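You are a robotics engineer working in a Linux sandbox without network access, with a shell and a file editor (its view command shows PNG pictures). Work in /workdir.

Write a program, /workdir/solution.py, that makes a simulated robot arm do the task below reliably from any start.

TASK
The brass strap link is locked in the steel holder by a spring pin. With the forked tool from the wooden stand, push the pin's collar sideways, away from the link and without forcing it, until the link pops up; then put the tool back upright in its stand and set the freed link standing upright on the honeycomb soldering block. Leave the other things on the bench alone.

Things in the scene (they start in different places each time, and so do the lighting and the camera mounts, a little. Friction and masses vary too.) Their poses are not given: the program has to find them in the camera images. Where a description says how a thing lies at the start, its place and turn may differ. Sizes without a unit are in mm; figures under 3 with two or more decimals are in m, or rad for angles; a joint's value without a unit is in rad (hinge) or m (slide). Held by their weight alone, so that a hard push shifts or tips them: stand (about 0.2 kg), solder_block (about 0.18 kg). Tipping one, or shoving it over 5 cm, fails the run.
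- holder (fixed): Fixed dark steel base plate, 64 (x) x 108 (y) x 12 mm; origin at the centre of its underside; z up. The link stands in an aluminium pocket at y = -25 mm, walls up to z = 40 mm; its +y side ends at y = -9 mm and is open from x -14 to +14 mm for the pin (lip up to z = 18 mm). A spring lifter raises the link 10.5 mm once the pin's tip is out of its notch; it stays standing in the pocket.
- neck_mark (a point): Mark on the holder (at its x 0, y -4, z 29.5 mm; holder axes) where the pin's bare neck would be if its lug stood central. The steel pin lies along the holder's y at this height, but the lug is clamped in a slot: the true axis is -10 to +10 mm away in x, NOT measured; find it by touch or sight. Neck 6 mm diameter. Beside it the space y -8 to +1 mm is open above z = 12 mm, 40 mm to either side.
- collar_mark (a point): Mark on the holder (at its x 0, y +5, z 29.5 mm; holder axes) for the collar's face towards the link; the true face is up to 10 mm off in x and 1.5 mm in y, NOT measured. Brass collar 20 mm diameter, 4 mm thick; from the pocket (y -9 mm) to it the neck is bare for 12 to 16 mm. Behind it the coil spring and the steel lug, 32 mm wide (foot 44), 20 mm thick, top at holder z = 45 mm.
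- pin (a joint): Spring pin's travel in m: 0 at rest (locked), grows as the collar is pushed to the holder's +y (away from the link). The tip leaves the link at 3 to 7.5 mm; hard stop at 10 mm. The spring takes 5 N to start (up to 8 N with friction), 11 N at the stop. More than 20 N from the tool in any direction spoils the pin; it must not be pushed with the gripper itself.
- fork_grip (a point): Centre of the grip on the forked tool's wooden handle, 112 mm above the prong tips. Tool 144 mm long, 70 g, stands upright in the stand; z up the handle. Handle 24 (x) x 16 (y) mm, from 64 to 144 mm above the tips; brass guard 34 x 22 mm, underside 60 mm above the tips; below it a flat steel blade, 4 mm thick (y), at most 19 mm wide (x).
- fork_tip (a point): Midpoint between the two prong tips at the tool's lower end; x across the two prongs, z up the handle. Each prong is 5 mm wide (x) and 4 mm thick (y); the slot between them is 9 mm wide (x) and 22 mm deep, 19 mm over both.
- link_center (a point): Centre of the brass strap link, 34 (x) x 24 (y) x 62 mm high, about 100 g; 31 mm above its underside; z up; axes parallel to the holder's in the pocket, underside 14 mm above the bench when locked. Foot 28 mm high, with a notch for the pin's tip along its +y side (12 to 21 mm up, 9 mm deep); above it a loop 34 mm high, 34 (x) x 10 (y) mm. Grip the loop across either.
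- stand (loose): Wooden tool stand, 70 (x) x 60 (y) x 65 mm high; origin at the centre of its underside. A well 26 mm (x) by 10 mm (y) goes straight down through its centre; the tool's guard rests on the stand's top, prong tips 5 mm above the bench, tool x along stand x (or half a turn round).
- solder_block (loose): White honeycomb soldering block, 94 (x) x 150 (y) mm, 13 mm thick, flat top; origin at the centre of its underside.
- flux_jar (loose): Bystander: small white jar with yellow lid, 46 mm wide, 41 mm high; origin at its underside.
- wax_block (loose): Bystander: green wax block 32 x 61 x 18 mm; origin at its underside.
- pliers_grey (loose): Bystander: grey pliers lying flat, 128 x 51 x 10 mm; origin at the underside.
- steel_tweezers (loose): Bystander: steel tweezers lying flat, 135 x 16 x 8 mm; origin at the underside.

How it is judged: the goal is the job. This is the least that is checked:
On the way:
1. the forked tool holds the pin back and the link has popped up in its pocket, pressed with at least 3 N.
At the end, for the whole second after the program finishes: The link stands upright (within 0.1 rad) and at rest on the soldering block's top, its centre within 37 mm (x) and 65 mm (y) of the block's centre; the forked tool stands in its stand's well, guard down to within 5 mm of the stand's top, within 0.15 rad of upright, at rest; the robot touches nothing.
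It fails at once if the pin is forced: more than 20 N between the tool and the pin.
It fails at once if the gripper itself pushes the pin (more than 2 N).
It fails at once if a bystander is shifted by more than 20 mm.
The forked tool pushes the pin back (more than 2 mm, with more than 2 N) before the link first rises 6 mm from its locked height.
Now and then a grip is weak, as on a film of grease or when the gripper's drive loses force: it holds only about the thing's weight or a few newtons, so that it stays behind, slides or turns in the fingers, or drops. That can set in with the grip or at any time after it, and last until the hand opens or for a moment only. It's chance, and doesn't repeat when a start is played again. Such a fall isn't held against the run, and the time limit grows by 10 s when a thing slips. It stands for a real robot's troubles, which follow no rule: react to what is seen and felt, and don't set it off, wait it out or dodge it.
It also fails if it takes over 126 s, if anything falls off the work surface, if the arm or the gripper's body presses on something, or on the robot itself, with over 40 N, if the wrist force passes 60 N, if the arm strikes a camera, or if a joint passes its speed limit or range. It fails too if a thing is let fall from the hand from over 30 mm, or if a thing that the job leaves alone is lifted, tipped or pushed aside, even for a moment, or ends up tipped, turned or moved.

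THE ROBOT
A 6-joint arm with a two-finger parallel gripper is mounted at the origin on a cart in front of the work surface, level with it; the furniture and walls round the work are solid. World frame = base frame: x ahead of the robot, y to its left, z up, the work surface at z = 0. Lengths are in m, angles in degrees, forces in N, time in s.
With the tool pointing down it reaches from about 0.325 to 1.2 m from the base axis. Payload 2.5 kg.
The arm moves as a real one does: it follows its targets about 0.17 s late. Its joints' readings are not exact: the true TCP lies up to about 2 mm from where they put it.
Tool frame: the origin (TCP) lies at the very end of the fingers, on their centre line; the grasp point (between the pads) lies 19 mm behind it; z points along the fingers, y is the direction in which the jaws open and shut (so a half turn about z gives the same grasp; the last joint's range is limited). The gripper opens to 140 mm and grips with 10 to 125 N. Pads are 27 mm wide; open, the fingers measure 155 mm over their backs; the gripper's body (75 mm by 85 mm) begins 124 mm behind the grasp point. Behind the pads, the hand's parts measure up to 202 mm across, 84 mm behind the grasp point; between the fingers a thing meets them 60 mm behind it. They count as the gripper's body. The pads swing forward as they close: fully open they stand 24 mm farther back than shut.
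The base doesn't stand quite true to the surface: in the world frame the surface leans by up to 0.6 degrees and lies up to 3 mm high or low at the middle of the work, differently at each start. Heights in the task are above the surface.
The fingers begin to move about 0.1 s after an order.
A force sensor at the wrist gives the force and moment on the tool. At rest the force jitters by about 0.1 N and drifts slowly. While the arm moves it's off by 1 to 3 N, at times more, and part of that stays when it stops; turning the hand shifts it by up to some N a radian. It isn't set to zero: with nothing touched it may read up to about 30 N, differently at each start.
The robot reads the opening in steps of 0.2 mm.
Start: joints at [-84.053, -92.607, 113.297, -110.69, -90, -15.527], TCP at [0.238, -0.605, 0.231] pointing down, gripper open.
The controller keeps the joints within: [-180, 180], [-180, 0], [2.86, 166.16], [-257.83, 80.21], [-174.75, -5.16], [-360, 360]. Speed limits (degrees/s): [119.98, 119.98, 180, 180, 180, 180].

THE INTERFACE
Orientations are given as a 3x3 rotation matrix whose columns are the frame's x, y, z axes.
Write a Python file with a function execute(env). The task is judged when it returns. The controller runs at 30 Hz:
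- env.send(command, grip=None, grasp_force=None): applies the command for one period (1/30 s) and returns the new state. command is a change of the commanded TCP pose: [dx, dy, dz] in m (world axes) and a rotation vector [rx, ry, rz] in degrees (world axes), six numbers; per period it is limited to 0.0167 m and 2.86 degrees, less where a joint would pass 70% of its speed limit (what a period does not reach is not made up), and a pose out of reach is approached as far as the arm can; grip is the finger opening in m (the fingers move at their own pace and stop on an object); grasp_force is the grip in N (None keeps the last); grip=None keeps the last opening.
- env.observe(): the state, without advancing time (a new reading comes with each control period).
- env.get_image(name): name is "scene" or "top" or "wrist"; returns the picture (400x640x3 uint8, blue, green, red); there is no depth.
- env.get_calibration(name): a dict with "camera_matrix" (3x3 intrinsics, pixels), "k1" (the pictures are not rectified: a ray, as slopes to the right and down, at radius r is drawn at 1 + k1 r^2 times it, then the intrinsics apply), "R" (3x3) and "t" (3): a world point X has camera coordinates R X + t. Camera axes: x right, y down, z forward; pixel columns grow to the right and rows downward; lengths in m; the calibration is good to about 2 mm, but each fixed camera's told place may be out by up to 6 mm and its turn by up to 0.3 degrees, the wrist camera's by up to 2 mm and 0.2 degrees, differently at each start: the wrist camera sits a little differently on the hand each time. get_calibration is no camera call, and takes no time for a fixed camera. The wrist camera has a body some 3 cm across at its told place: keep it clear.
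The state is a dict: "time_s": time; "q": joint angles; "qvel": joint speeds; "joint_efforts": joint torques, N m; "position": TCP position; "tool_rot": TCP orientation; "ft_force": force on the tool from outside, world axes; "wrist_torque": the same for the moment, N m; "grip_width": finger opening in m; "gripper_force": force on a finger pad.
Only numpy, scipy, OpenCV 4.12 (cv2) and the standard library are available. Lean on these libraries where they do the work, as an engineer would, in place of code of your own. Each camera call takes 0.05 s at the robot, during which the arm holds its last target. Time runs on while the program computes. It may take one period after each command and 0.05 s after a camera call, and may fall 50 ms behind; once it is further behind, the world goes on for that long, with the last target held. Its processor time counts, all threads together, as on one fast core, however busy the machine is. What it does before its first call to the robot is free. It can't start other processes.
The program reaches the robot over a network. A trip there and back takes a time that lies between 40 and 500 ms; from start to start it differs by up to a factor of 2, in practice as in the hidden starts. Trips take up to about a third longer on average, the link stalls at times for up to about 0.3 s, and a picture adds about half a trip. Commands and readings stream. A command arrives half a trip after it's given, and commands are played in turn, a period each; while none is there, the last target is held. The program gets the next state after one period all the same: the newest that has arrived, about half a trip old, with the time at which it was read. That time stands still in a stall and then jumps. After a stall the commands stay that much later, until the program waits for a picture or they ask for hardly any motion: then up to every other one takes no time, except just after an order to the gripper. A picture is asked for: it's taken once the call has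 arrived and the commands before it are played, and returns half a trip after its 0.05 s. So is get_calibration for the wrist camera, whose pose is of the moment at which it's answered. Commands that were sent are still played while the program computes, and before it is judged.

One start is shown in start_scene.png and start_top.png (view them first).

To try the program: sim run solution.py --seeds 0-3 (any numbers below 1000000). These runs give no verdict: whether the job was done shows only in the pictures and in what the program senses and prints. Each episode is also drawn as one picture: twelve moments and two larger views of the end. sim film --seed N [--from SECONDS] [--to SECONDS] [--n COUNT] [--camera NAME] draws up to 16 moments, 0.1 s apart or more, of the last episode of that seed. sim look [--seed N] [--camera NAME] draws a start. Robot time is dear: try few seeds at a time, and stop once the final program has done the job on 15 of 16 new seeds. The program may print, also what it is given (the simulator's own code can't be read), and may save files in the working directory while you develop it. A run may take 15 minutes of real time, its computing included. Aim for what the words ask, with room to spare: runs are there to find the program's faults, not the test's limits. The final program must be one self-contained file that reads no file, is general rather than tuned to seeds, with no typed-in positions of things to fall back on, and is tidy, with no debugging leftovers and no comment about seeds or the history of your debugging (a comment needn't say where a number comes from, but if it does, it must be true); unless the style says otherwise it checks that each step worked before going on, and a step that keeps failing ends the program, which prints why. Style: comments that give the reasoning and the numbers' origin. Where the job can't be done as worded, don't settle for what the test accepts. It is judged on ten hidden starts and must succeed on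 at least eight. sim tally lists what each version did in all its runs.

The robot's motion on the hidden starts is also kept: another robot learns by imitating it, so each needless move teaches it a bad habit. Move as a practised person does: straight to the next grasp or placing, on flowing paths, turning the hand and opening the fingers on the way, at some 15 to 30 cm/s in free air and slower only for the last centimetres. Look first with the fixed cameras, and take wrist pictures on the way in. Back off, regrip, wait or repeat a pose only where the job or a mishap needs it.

View /workdir/start_scene.png

View /workdir/start_top.png

```bash
cd /workdir; ls -la; sim --help; sim run --help; sim look --help; sim film --help; nproc; python3 -V
```

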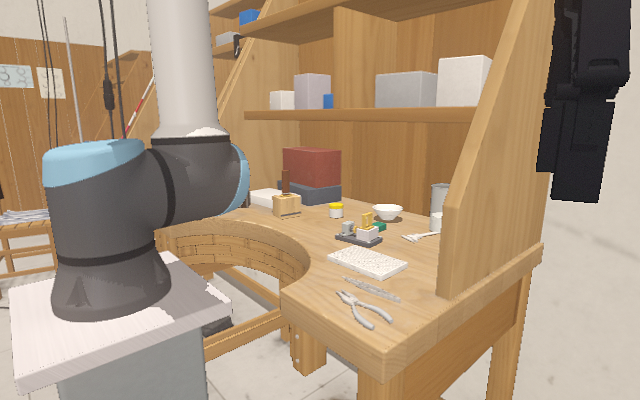

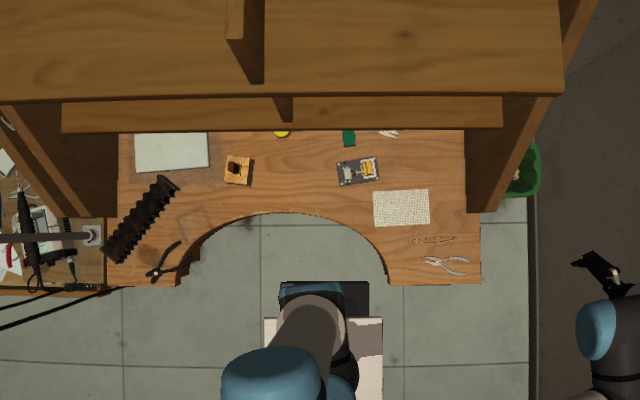

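```text
total 716
drwxr-xr-x  3 agent agent   4096 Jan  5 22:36 .
drwxr-xr-x 23 root  root    4096 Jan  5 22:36 ..
drwxr-xr-x  2 agent agent   4096 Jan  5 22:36 pics
-rw-r--r--  1 agent agent 358913 Jan  1  1970 start_scene.png
-rw-r--r--  1 agent agent 356370 Jan  1  1970 start_top.png
usage: sim [-h] {run,look,film,tally} ...

positional arguments:
  {run,look,film,tally}

options:
  -h, --help            show this help message and exit
usage: sim run [-h] [--seeds SEEDS] [--film] program

positional arguments:
  program

options:
  -h, --help     show this help message and exit
  --seeds SEEDS
  --film
usage: sim look [-h] [--seed SEED] [--camera CAMERA]

options:
  -h, --help       show this help message and exit
  --seed SEED
  --camera CAMERA
usage: sim film [-h] [--seed SEED] [--from START] [--to STOP] [--n N]
                [--camera CAMERA]

options:
  -h, --help       show this help message and exit
  --seed SEED
  --from START
  --to STOP
  --n N
  --camera CAMERA
4
Python 3.13.15
```

```bash
cd /workdir; for s in 0 1 2 3 4 5 6 7; do sim look --seed $s --camera top; done; sim look --seed 0 --camera wrist; sim look --seed 1; ls pics; sim tally
```

```text
picture: /workdir/pics/look_1.png
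picture: /workdir/pics/look_2.png
picture: /workdir/pics/look_3.png
picture: /workdir/pics/look_4.png
picture: /workdir/pics/look_5.png
picture: /workdir/pics/look_6.png
picture: /workdir/pics/look_7.png
picture: /workdir/pics/look_8.png
picture: /workdir/pics/look_9.png
picture: /workdir/pics/look_10.png
look_1.png
look_10.png
look_2.png
look_3.png
look_4.png
look_5.png
look_6.png
look_7.png
look_8.png
look_9.png
no runs yet
```

```bash
cd /workdir; python3 -c "
import cv2,numpy as np
I=[cv2.imread(f'pics/look_{i}.png') for i in range(1,11)]
print([i.shape for i in I])
cv2.imwrite('m.png',np.vstack([np.hstack(I[i:i+2]) for i in (0,2,4,6)]))"
```

View /workdir/m.png

View /workdir/pics/look_9.png

View /workdir/pics/look_10.png

```text
[(400, 640, 3), (400, 640, 3), (400, 640, 3), (400, 640, 3), (400, 640, 3), (400, 640, 3), (400, 640, 3), (400, 640, 3), (400, 640, 3), (400, 640, 3)]
```

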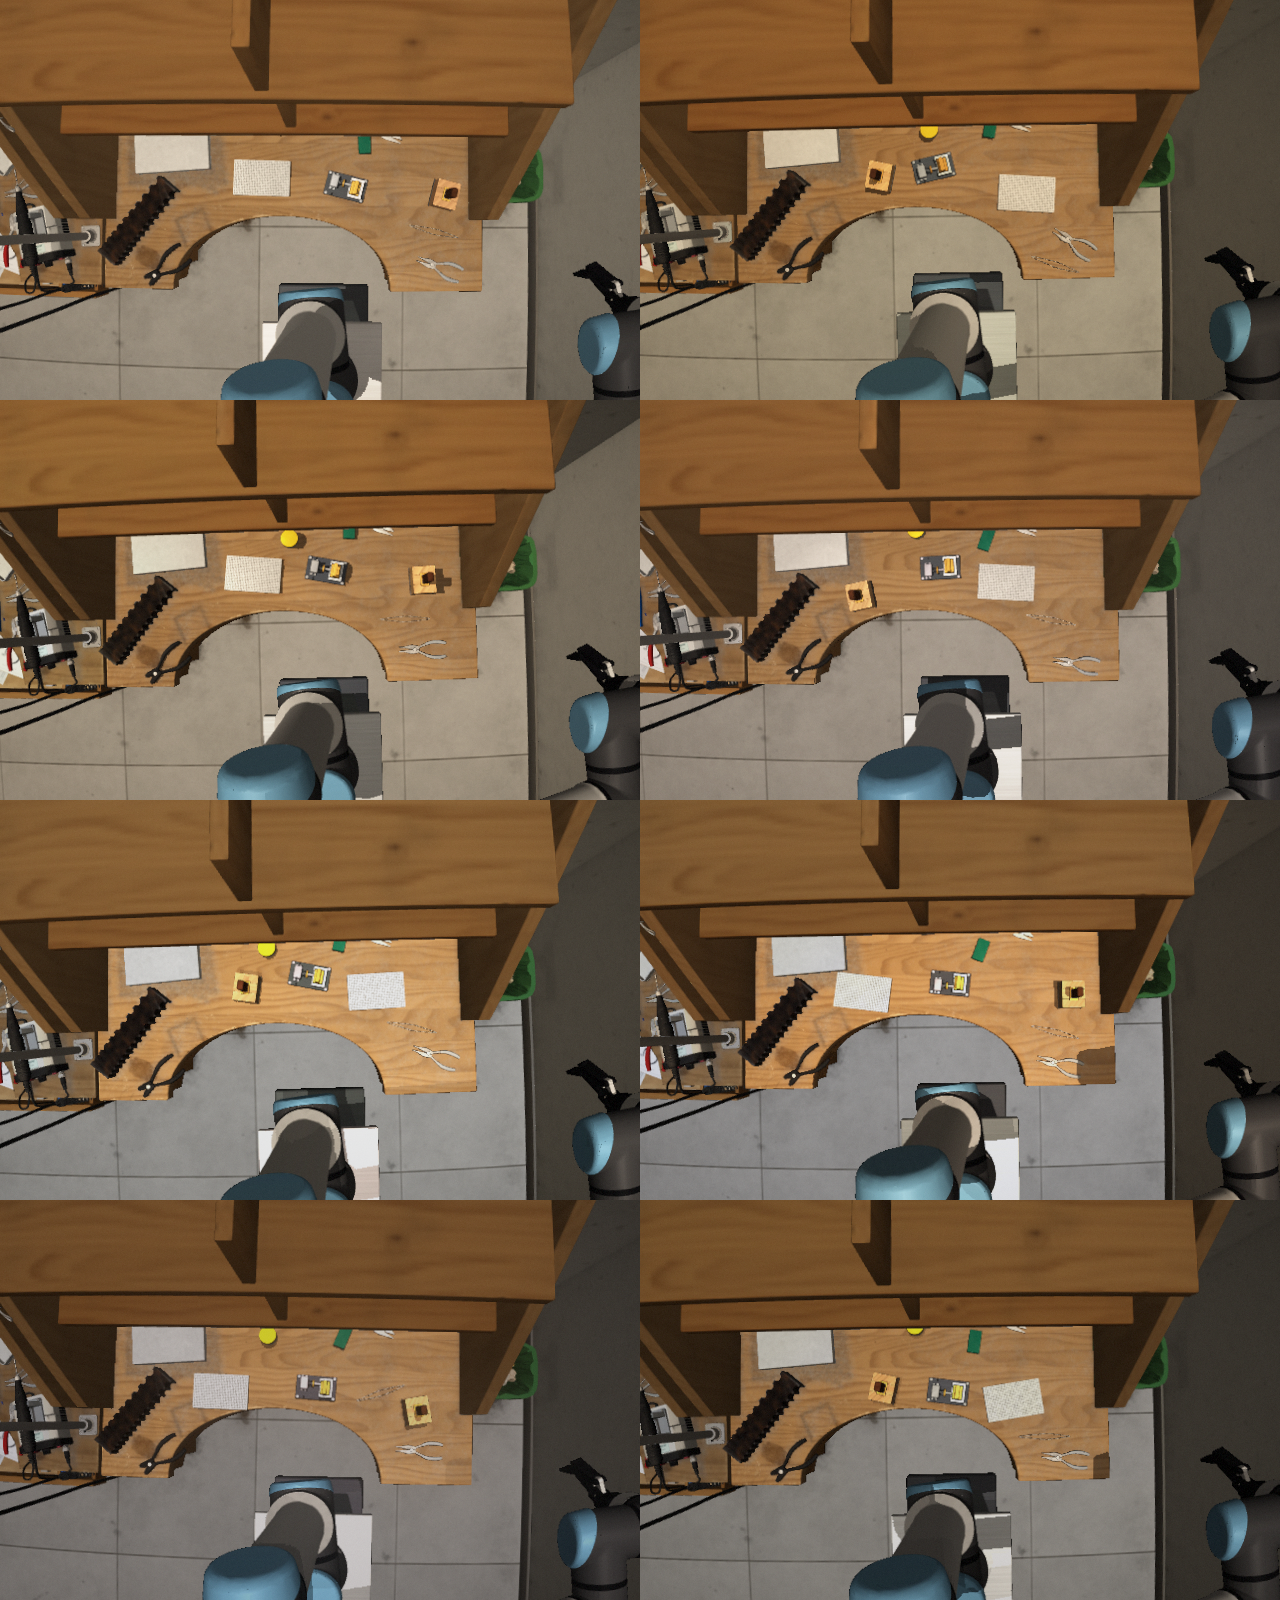

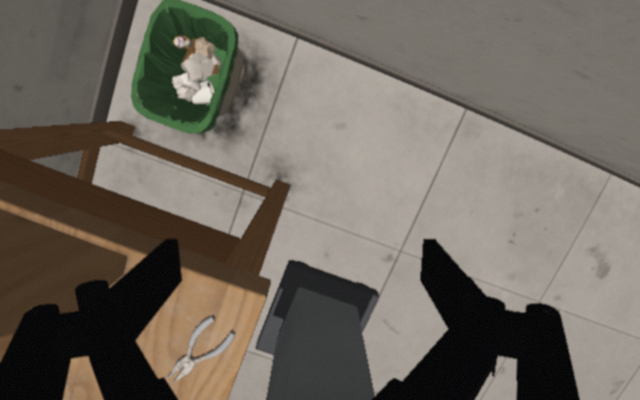

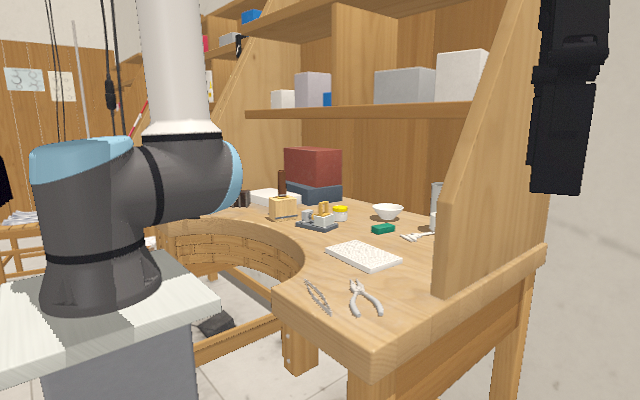

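```bash
cd /workdir; mkdir -p d; cat > probe0.py <<'E'
import numpy as np, pickle, glob, time
def execute(env):
    s=env.observe()
    D={'s':s}
    for n in('top','scene','wrist'):
        D[n]=(env.get_image(n),env.get_calibration(n))
        print(n,env.observe()['time_s'])
    k=int(abs(D['top'][1]['t'][0])*1e7)%100000
    pickle.dump(D,open(f'/workdir/d/start_{k}.pk','wb'))
    np.set_printoptions(precision=4,suppress=True)
    print(k)
    for n in('top','scene','wrist'):
        c=D[n][1];R=np.array(c['R']);print(n,-R.T@np.array(c['t']))
E
sim run probe0.py --seeds 0-7; ls d; python3 -c "
import pickle,glob,numpy as np
np.set_printoptions(precision=4,suppress=True)
D=pickle.load(open(glob.glob('d/start*')[0],'rb'));print(D['s'])
for n in('top','scene','wrist'):print(n,D[n][1])
c=D['wrist'][1];R=np.array(c['R']);T=np.array(D['s']['tool_rot']);print(T.T@R.T,T.T@(-R.T@c['t']-D['s']['position']))
"
```

```text
seed 0: ran (3.02 s)
  peaks (forces smoothed over 0.04 s; joint_speed as a share of its limit): {'wrist_N': 0.02, 'joint_speed': 0.0}
  printed:
    top 0.3167
    scene 0.8083
    wrist 1.55
    97190
    top [ 0.423  -0.0143  1.4104]
    scene [-0.0953 -0.7249  0.2908]
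    wrist [ 0.2566 -0.6875  0.4547]
seed 1: ran (3.22 s)
  peaks (forces smoothed over 0.04 s; joint_speed as a share of its limit): {'wrist_N': 0.03, 'joint_speed': 0.0}
  printed:
    top 0.35
    scene 0.9083
    wrist 1.7583
    72941
    top [ 0.4342 -0.0164  1.4036]
    scene [-0.0767 -0.7048  0.2995]
    wrist [ 0.2566 -0.6875  0.4547]
seed 2: ran (3.3 s)
  peaks (forces smoothed over 0.04 s; joint_speed as a share of its limit): {'wrist_N': 0.03, 'joint_speed': 0.0}
  printed:
    top 0.375
    scene 0.9167
    wrist 1.8333
    61694
    top [ 0.4063 -0.0346  1.4313]
    scene [-0.1005 -0.7257  0.294 ]
    wrist [ 0.2566 -0.6875  0.4547]
seed 3: ran (2.58 s)
  peaks (forces smoothed over 0.04 s; joint_speed as a share of its limit): {'wrist_N': 0.04, 'joint_speed': 0.0}
  printed:
    top 0.25
    scene 0.625
    wrist 1.1667
    55210
    top [ 0.4099 -0.0292  1.4239]
    scene [-0.0934 -0.7128  0.2947]
    wrist [ 0.2566 -0.6875  0.4547]
seed 4: ran (2.88 s)
  peaks (forces smoothed over 0.04 s; joint_speed as a share of its limit): {'wrist_N': 0.03, 'joint_speed': 0.0}
  printed:
    top 0.3167
    scene 0.725
    wrist 1.4083
    41536
    top [ 0.433  -0.0165  1.4031]
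    scene [-0.0821 -0.7006  0.3238]
    wrist [ 0.2566 -0.6875  0.4547]
seed 5: ran (3.18 s)
  peaks (forces smoothed over 0.04 s; joint_speed as a share of its limit): {'wrist_N': 0.03, 'joint_speed': 0.0}
  printed:
    top 0.45
    scene 0.9583
    wrist 1.725
    44618
    top [ 0.3994 -0.031   1.4289]
    scene [-0.0884 -0.6981  0.2866]
    wrist [ 0.2566 -0.6875  0.4547]
seed 6: ran (2.98 s)
  peaks (forces smoothed over 0.04 s; joint_speed as a share of its limit): {'wrist_N': 0.03, 'joint_speed': 0.0}
  printed:
    top 0.3
    scene 0.7
    wrist 1.5583
    24976
    top [ 0.4171 -0.04    1.4336]
    scene [-0.0753 -0.696   0.3225]
    wrist [ 0.2566 -0.6875  0.4547]
seed 7: ran (2.54 s)
  peaks (forces smoothed over 0.04 s; joint_speed as a share of its limit): {'wrist_N': 0.03, 'joint_speed': 0.0}
  printed:
    top 0.25
    scene 0.625
    wrist 1.1417
    89552
    top [ 0.4173 -0.0196  1.4011]
    scene [-0.1106 -0.719   0.2818]
    wrist [ 0.2566 -0.6875  0.4547]
8 run
start_24976.pk
start_41536.pk
start_44618.pk
start_55210.pk
start_61694.pk
start_72941.pk
start_89552.pk
start_97190.pk
{'time_s': 0.0, 'q': array([ -84.0542,  -92.6082,  113.297 , -110.6902,  -90.0019,  -15.5255]), 'qvel': array([-0.0429,  0.0937, -0.0033, -0.0513, -0.0036,  0.0177]), 'joint_efforts': array([  0.2087, -39.9712, -44.7504,  -4.2604,   0.0251,   0.0094]), 'position': array([ 0.2379, -0.6049,  0.2312]), 'tool_rot': array([[ 0.366 , -0.9306, -0.    ],
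       [-0.9306, -0.366 , -0.    ],
       [ 0.    ,  0.    , -1.    ]]), 'ft_force': array([-3.9894, 10.0554,  1.1263]), 'wrist_torque': array([ 0.308 ,  0.1495, -0.2989]), 'gripper_force': 0.0, 'grip_width': 0.13991900000000002}
top {'camera_matrix': array([[527.4739,   0.    , 326.1288],
       [  0.    , 527.4739, 190.9455],
       [  0.    ,   0.    ,   1.    ]]), 'k1': -0.1347443302588838, 'R': array([[ 0.0239, -0.9997, -0.0052],
       [-0.9987, -0.0236, -0.0461],
       [ 0.0459,  0.0063, -0.9989]]), 't': array([-0.0425,  0.4817,  1.4132])}
scene {'camera_matrix': array([[357.7516,   0.    , 323.151 ],
       [  0.    , 357.7516, 201.5233],
       [  0.    ,   0.    ,   1.    ]]), 'k1': -0.020805025012853504, 'R': array([[ 0.76  , -0.6494, -0.0261],
       [-0.1687, -0.1583, -0.9729],
       [ 0.6277,  0.7437, -0.2299]]), 't': array([-0.3864,  0.1909,  0.6391])}
wrist {'camera_matrix': array([[371.7955,   0.    , 320.2263],
       [  0.    , 371.7955, 203.388 ],
       [  0.    ,   0.    ,   1.    ]]), 'k1': -0.06253927069490837, 'R': array([[-0.9309, -0.3653, -0.0009],
       [-0.3537,  0.9008,  0.2519],
       [-0.0912,  0.2348, -0.9677]]), 't': array([-0.0118,  0.5955,  0.6249])}
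[[-0.0008 -0.9677 -0.252 ]
 [ 1.     -0.0005 -0.0011]
 [ 0.0009 -0.252   0.9677]] [ 0.0837  0.0128 -0.2235]
```

```bash
cd /workdir; cat > u.py <<'E'
import numpy as np,cv2,pickle
np.set_printoptions(precision=4,suppress=True,linewidth=150)
KEYS=[97190,72941,61694,55210,41536,44618,24976,89552]
def load(i): return pickle.load(open(f'/workdir/d/start_{KEYS[i]}.pk','rb'))
def proj(c,X):
    P=np.asarray(X)@c['R'].T+c['t'];s=P[...,:2]/P[...,2:];s=s*(1+c['k1']*(s**2).sum(-1,keepdims=True))
    K=c['camera_matrix'];return s*K[0,0]+K[:2,2]
def ray(c,p):
    K=c['camera_matrix'];d=(np.array(p,float)-K[:2,2])/K[0,0];s=d
    for _ in range(20): s=d/(1+c['k1']*(s@s))
    v=c['R'].T@np.r_[s,1];return -c['R'].T@c['t'],v/np.linalg.norm(v)
def onz(c,p,z):
    o,v=ray(c,p);return o+v*(z-o[2])/v[2]
def onax(c,p,a,z):
    o,v=ray(c,p);return o+v*(z-o[a])/v[a]
def tri(*cp):
    A=0;b=0
    for c,p in cp:
        o,v=ray(c,p);M=np.eye(3)-np.outer(v,v);A=A+M;b=b+M@o
    X=np.linalg.solve(A,b);return X,[proj(c,X)-p for c,p in cp]
def rect(im,c,z,x0,x1,y0,y1,r):
    xs=np.arange(x1,x0,-r);ys=np.arange(y1,y0,-r);Y,X=np.meshgrid(ys,xs)
    p=proj(c,np.stack([X,Y,0*X+z],-1)).astype('f4');return cv2.remap(im,p[...,0],p[...,1],cv2.INTER_CUBIC)
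E
python3 -c "
from u import *
D=load(1)
cv2.imwrite('m.png',np.vstack([cv2.resize(D[n][0],None,fx=2.5,fy=2.5,interpolation=cv2.INTER_CUBIC) for n in('top','scene')]))
R=[rect(*load(i)['top'],0.013,0.3,0.7,-0.5,0.4,0.001)[:400,:900] for i in range(8)]
cv2.imwrite('m2.png',np.vstack([np.hstack(R[i:i+2]) for i in(0,2,4,6)]))
"
```

View /workdir/m.png

View /workdir/m2.png

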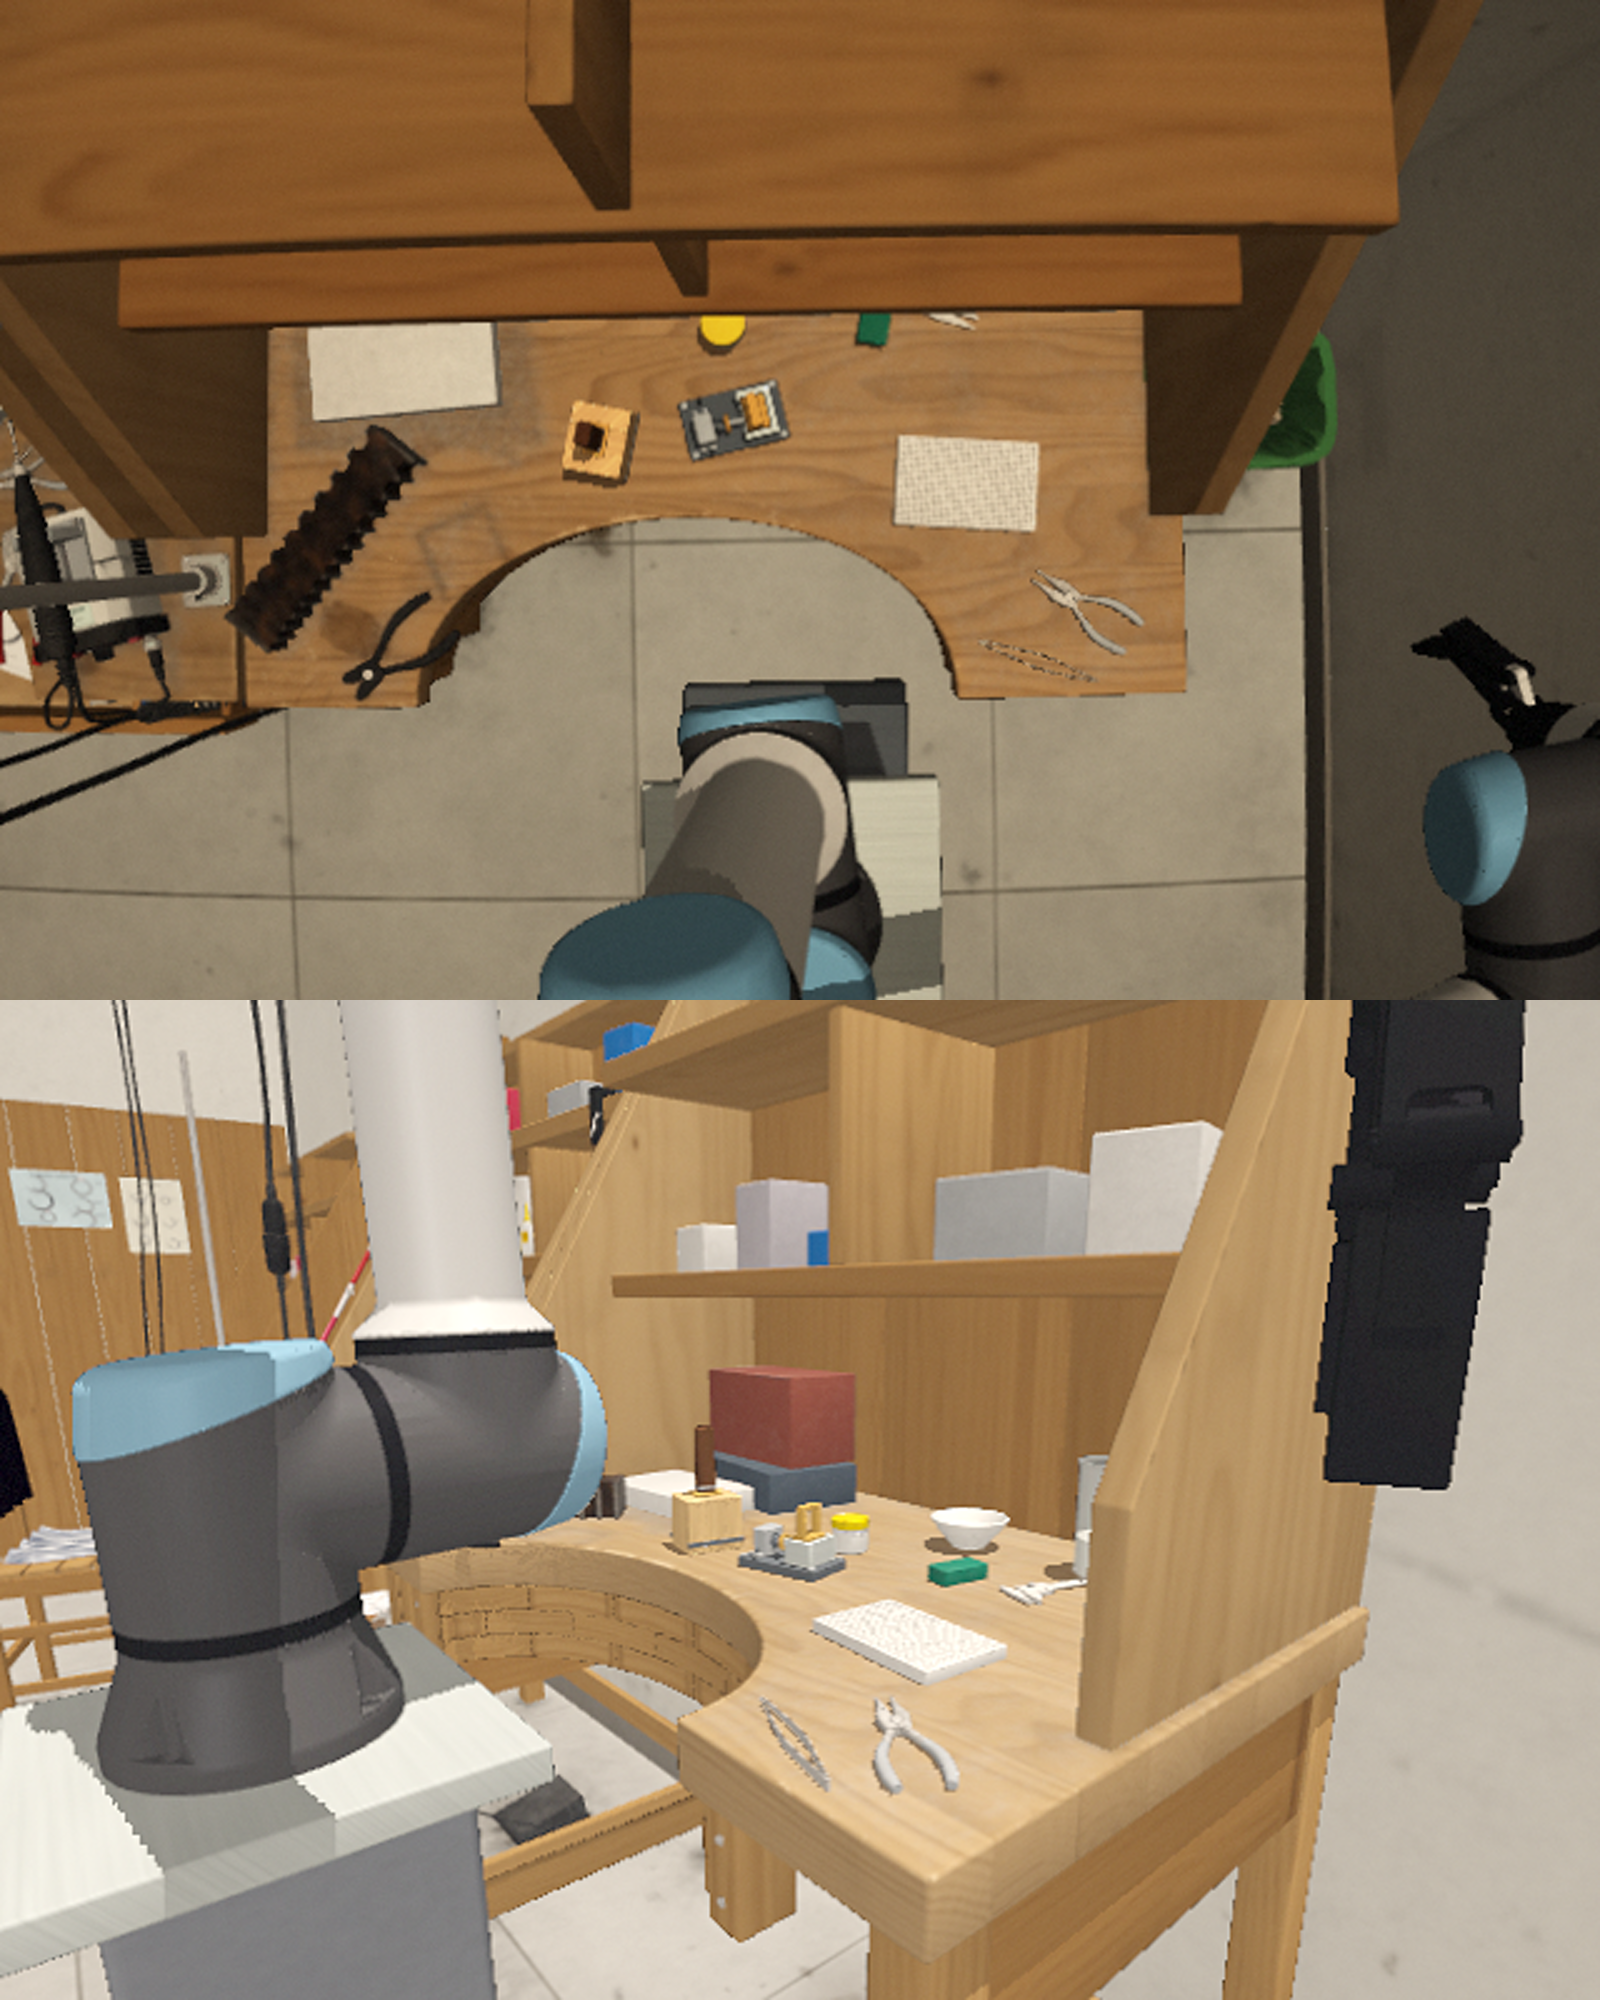

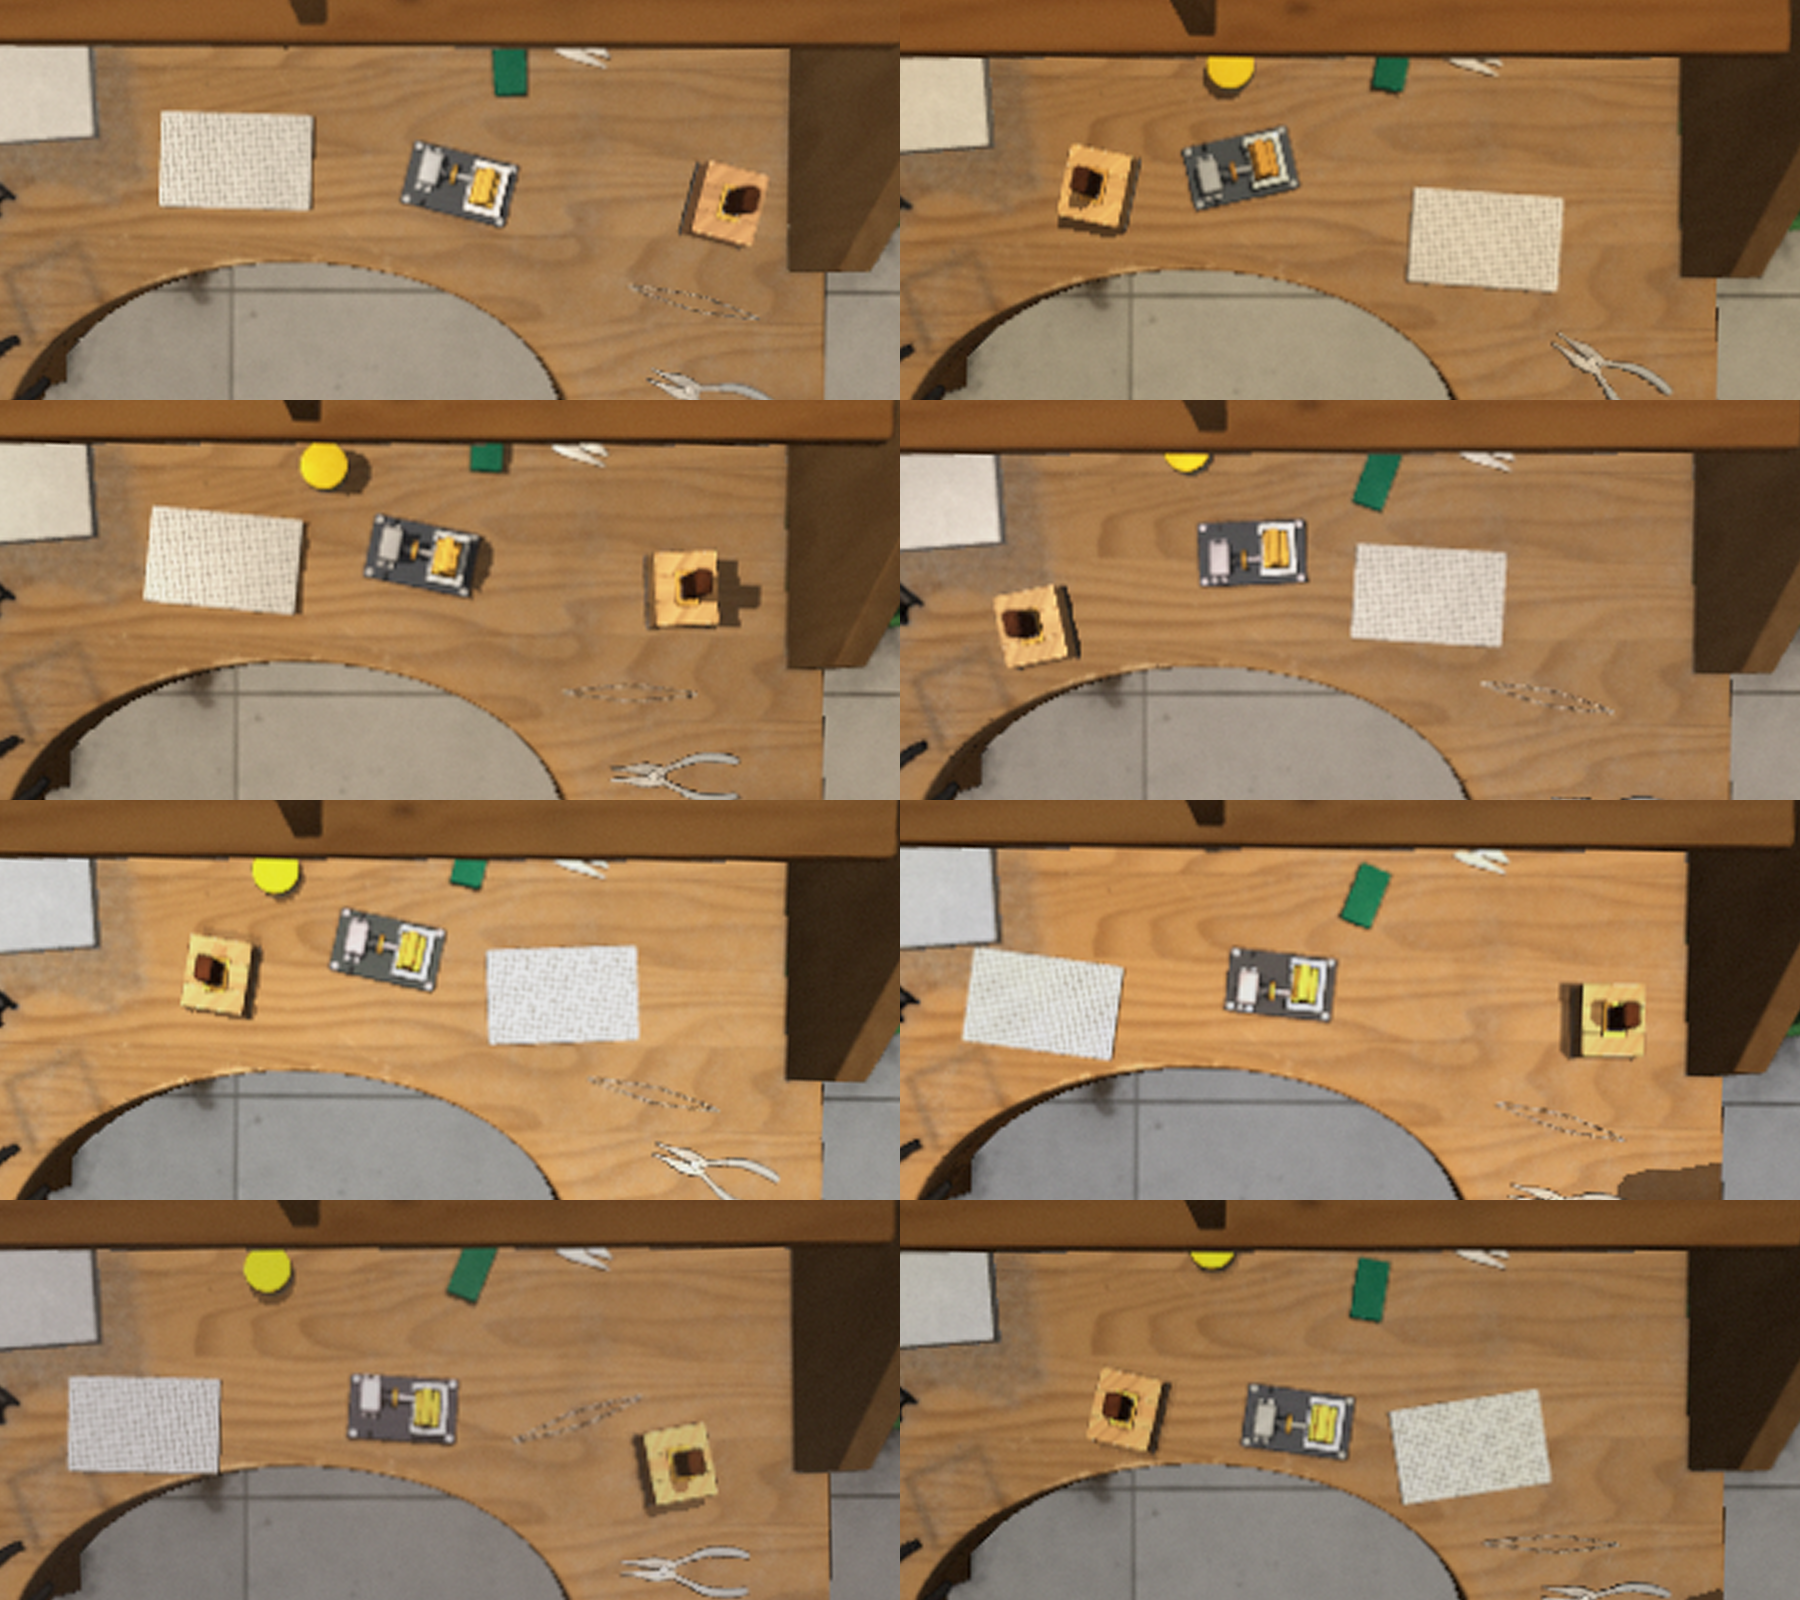

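```bash
cd /workdir; python3 -c "
from u import *
D=load(1);T=D['top'][1];S=D['scene'][1]
t=lambda x,y:np.array([x,y])/2.5-0.3
s=lambda x,y:np.array([x,y-1000])/2.5-0.3
print('panel foot',onz(T,t(1150,514),0),onz(S,s(1078,1738),0),onz(S,s(1112,1748),0))
print('panel knee',tri((T,t(1197,513)),(S,s(1095,1500))),tri((T,t(1224,513)),(S,s(1135,1505))))
print('panel slope',onax(S,s(1272,1000),1,-0.39),onax(T,t(1330,235),1,-0.39))
print('shelf1 left',tri((T,t(120,328)),(S,s(614,1277))),onax(T,t(1241,303),1,-0.39))
print('shelf2',onax(T,t(1397,225),1,-0.39),onax(S,s(605,1075),1,0.55),onax(S,s(605,1088),1,0.55))
print('left panel',onz(T,t(268,535),0))
print('table corner',onz(T,t(1185,690),0),onz(S,s(932,1885),0))
for x in (0.56,0.58,0.6): print(x,onax(S,s(1170,1254),0,x),onax(S,s(1160,1296),0,x),onax(S,s(760,1000),0,x),onax(T,t(800,230),0,x))
"
```

```text
panel foot [ 0.4239 -0.3846  0.    ] [ 0.4297 -0.3944  0.    ] [ 0.4345 -0.4177  0.    ]
panel knee (array([ 0.4279, -0.3906,  0.1678]), [array([ 1.7856, -1.2111]), array([-3.2046,  0.5676])]) (array([ 0.4277, -0.4178,  0.1689]), [array([ 2.2276, -1.3893]), array([-4.0756,  0.7626])])
panel slope [ 0.6308 -0.39    0.5048] [ 0.622  -0.39    0.5014]
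shelf1 left (array([0.6048, 0.5611, 0.3319]), [array([ 1.4247, -2.4476]), array([-1.598 , -0.1834])]) [ 0.6044 -0.39    0.3027]
shelf2 [ 0.6061 -0.39    0.6093] [0.6086 0.55   0.6166] [0.6075 0.55   0.5988]
left panel [0.4188 0.5708 0.    ]
table corner [ 0.2333 -0.4196  0.    ] [ 0.2346 -0.4346  0.    ]
0.56 [ 0.56   -0.3641  0.3276] [ 0.56   -0.3587  0.2977] [0.56   0.1168 0.6069] [ 0.56   -0.0155  0.8192]
0.58 [ 0.58   -0.3534  0.3284] [ 0.58   -0.3479  0.2977] [0.58   0.1426 0.6165] [ 0.58   -0.0153  0.7263]
0.6 [ 0.6    -0.3427  0.3293] [ 0.6    -0.337   0.2976] [0.6    0.1684 0.6262] [ 0.6    -0.0152  0.6334]
```

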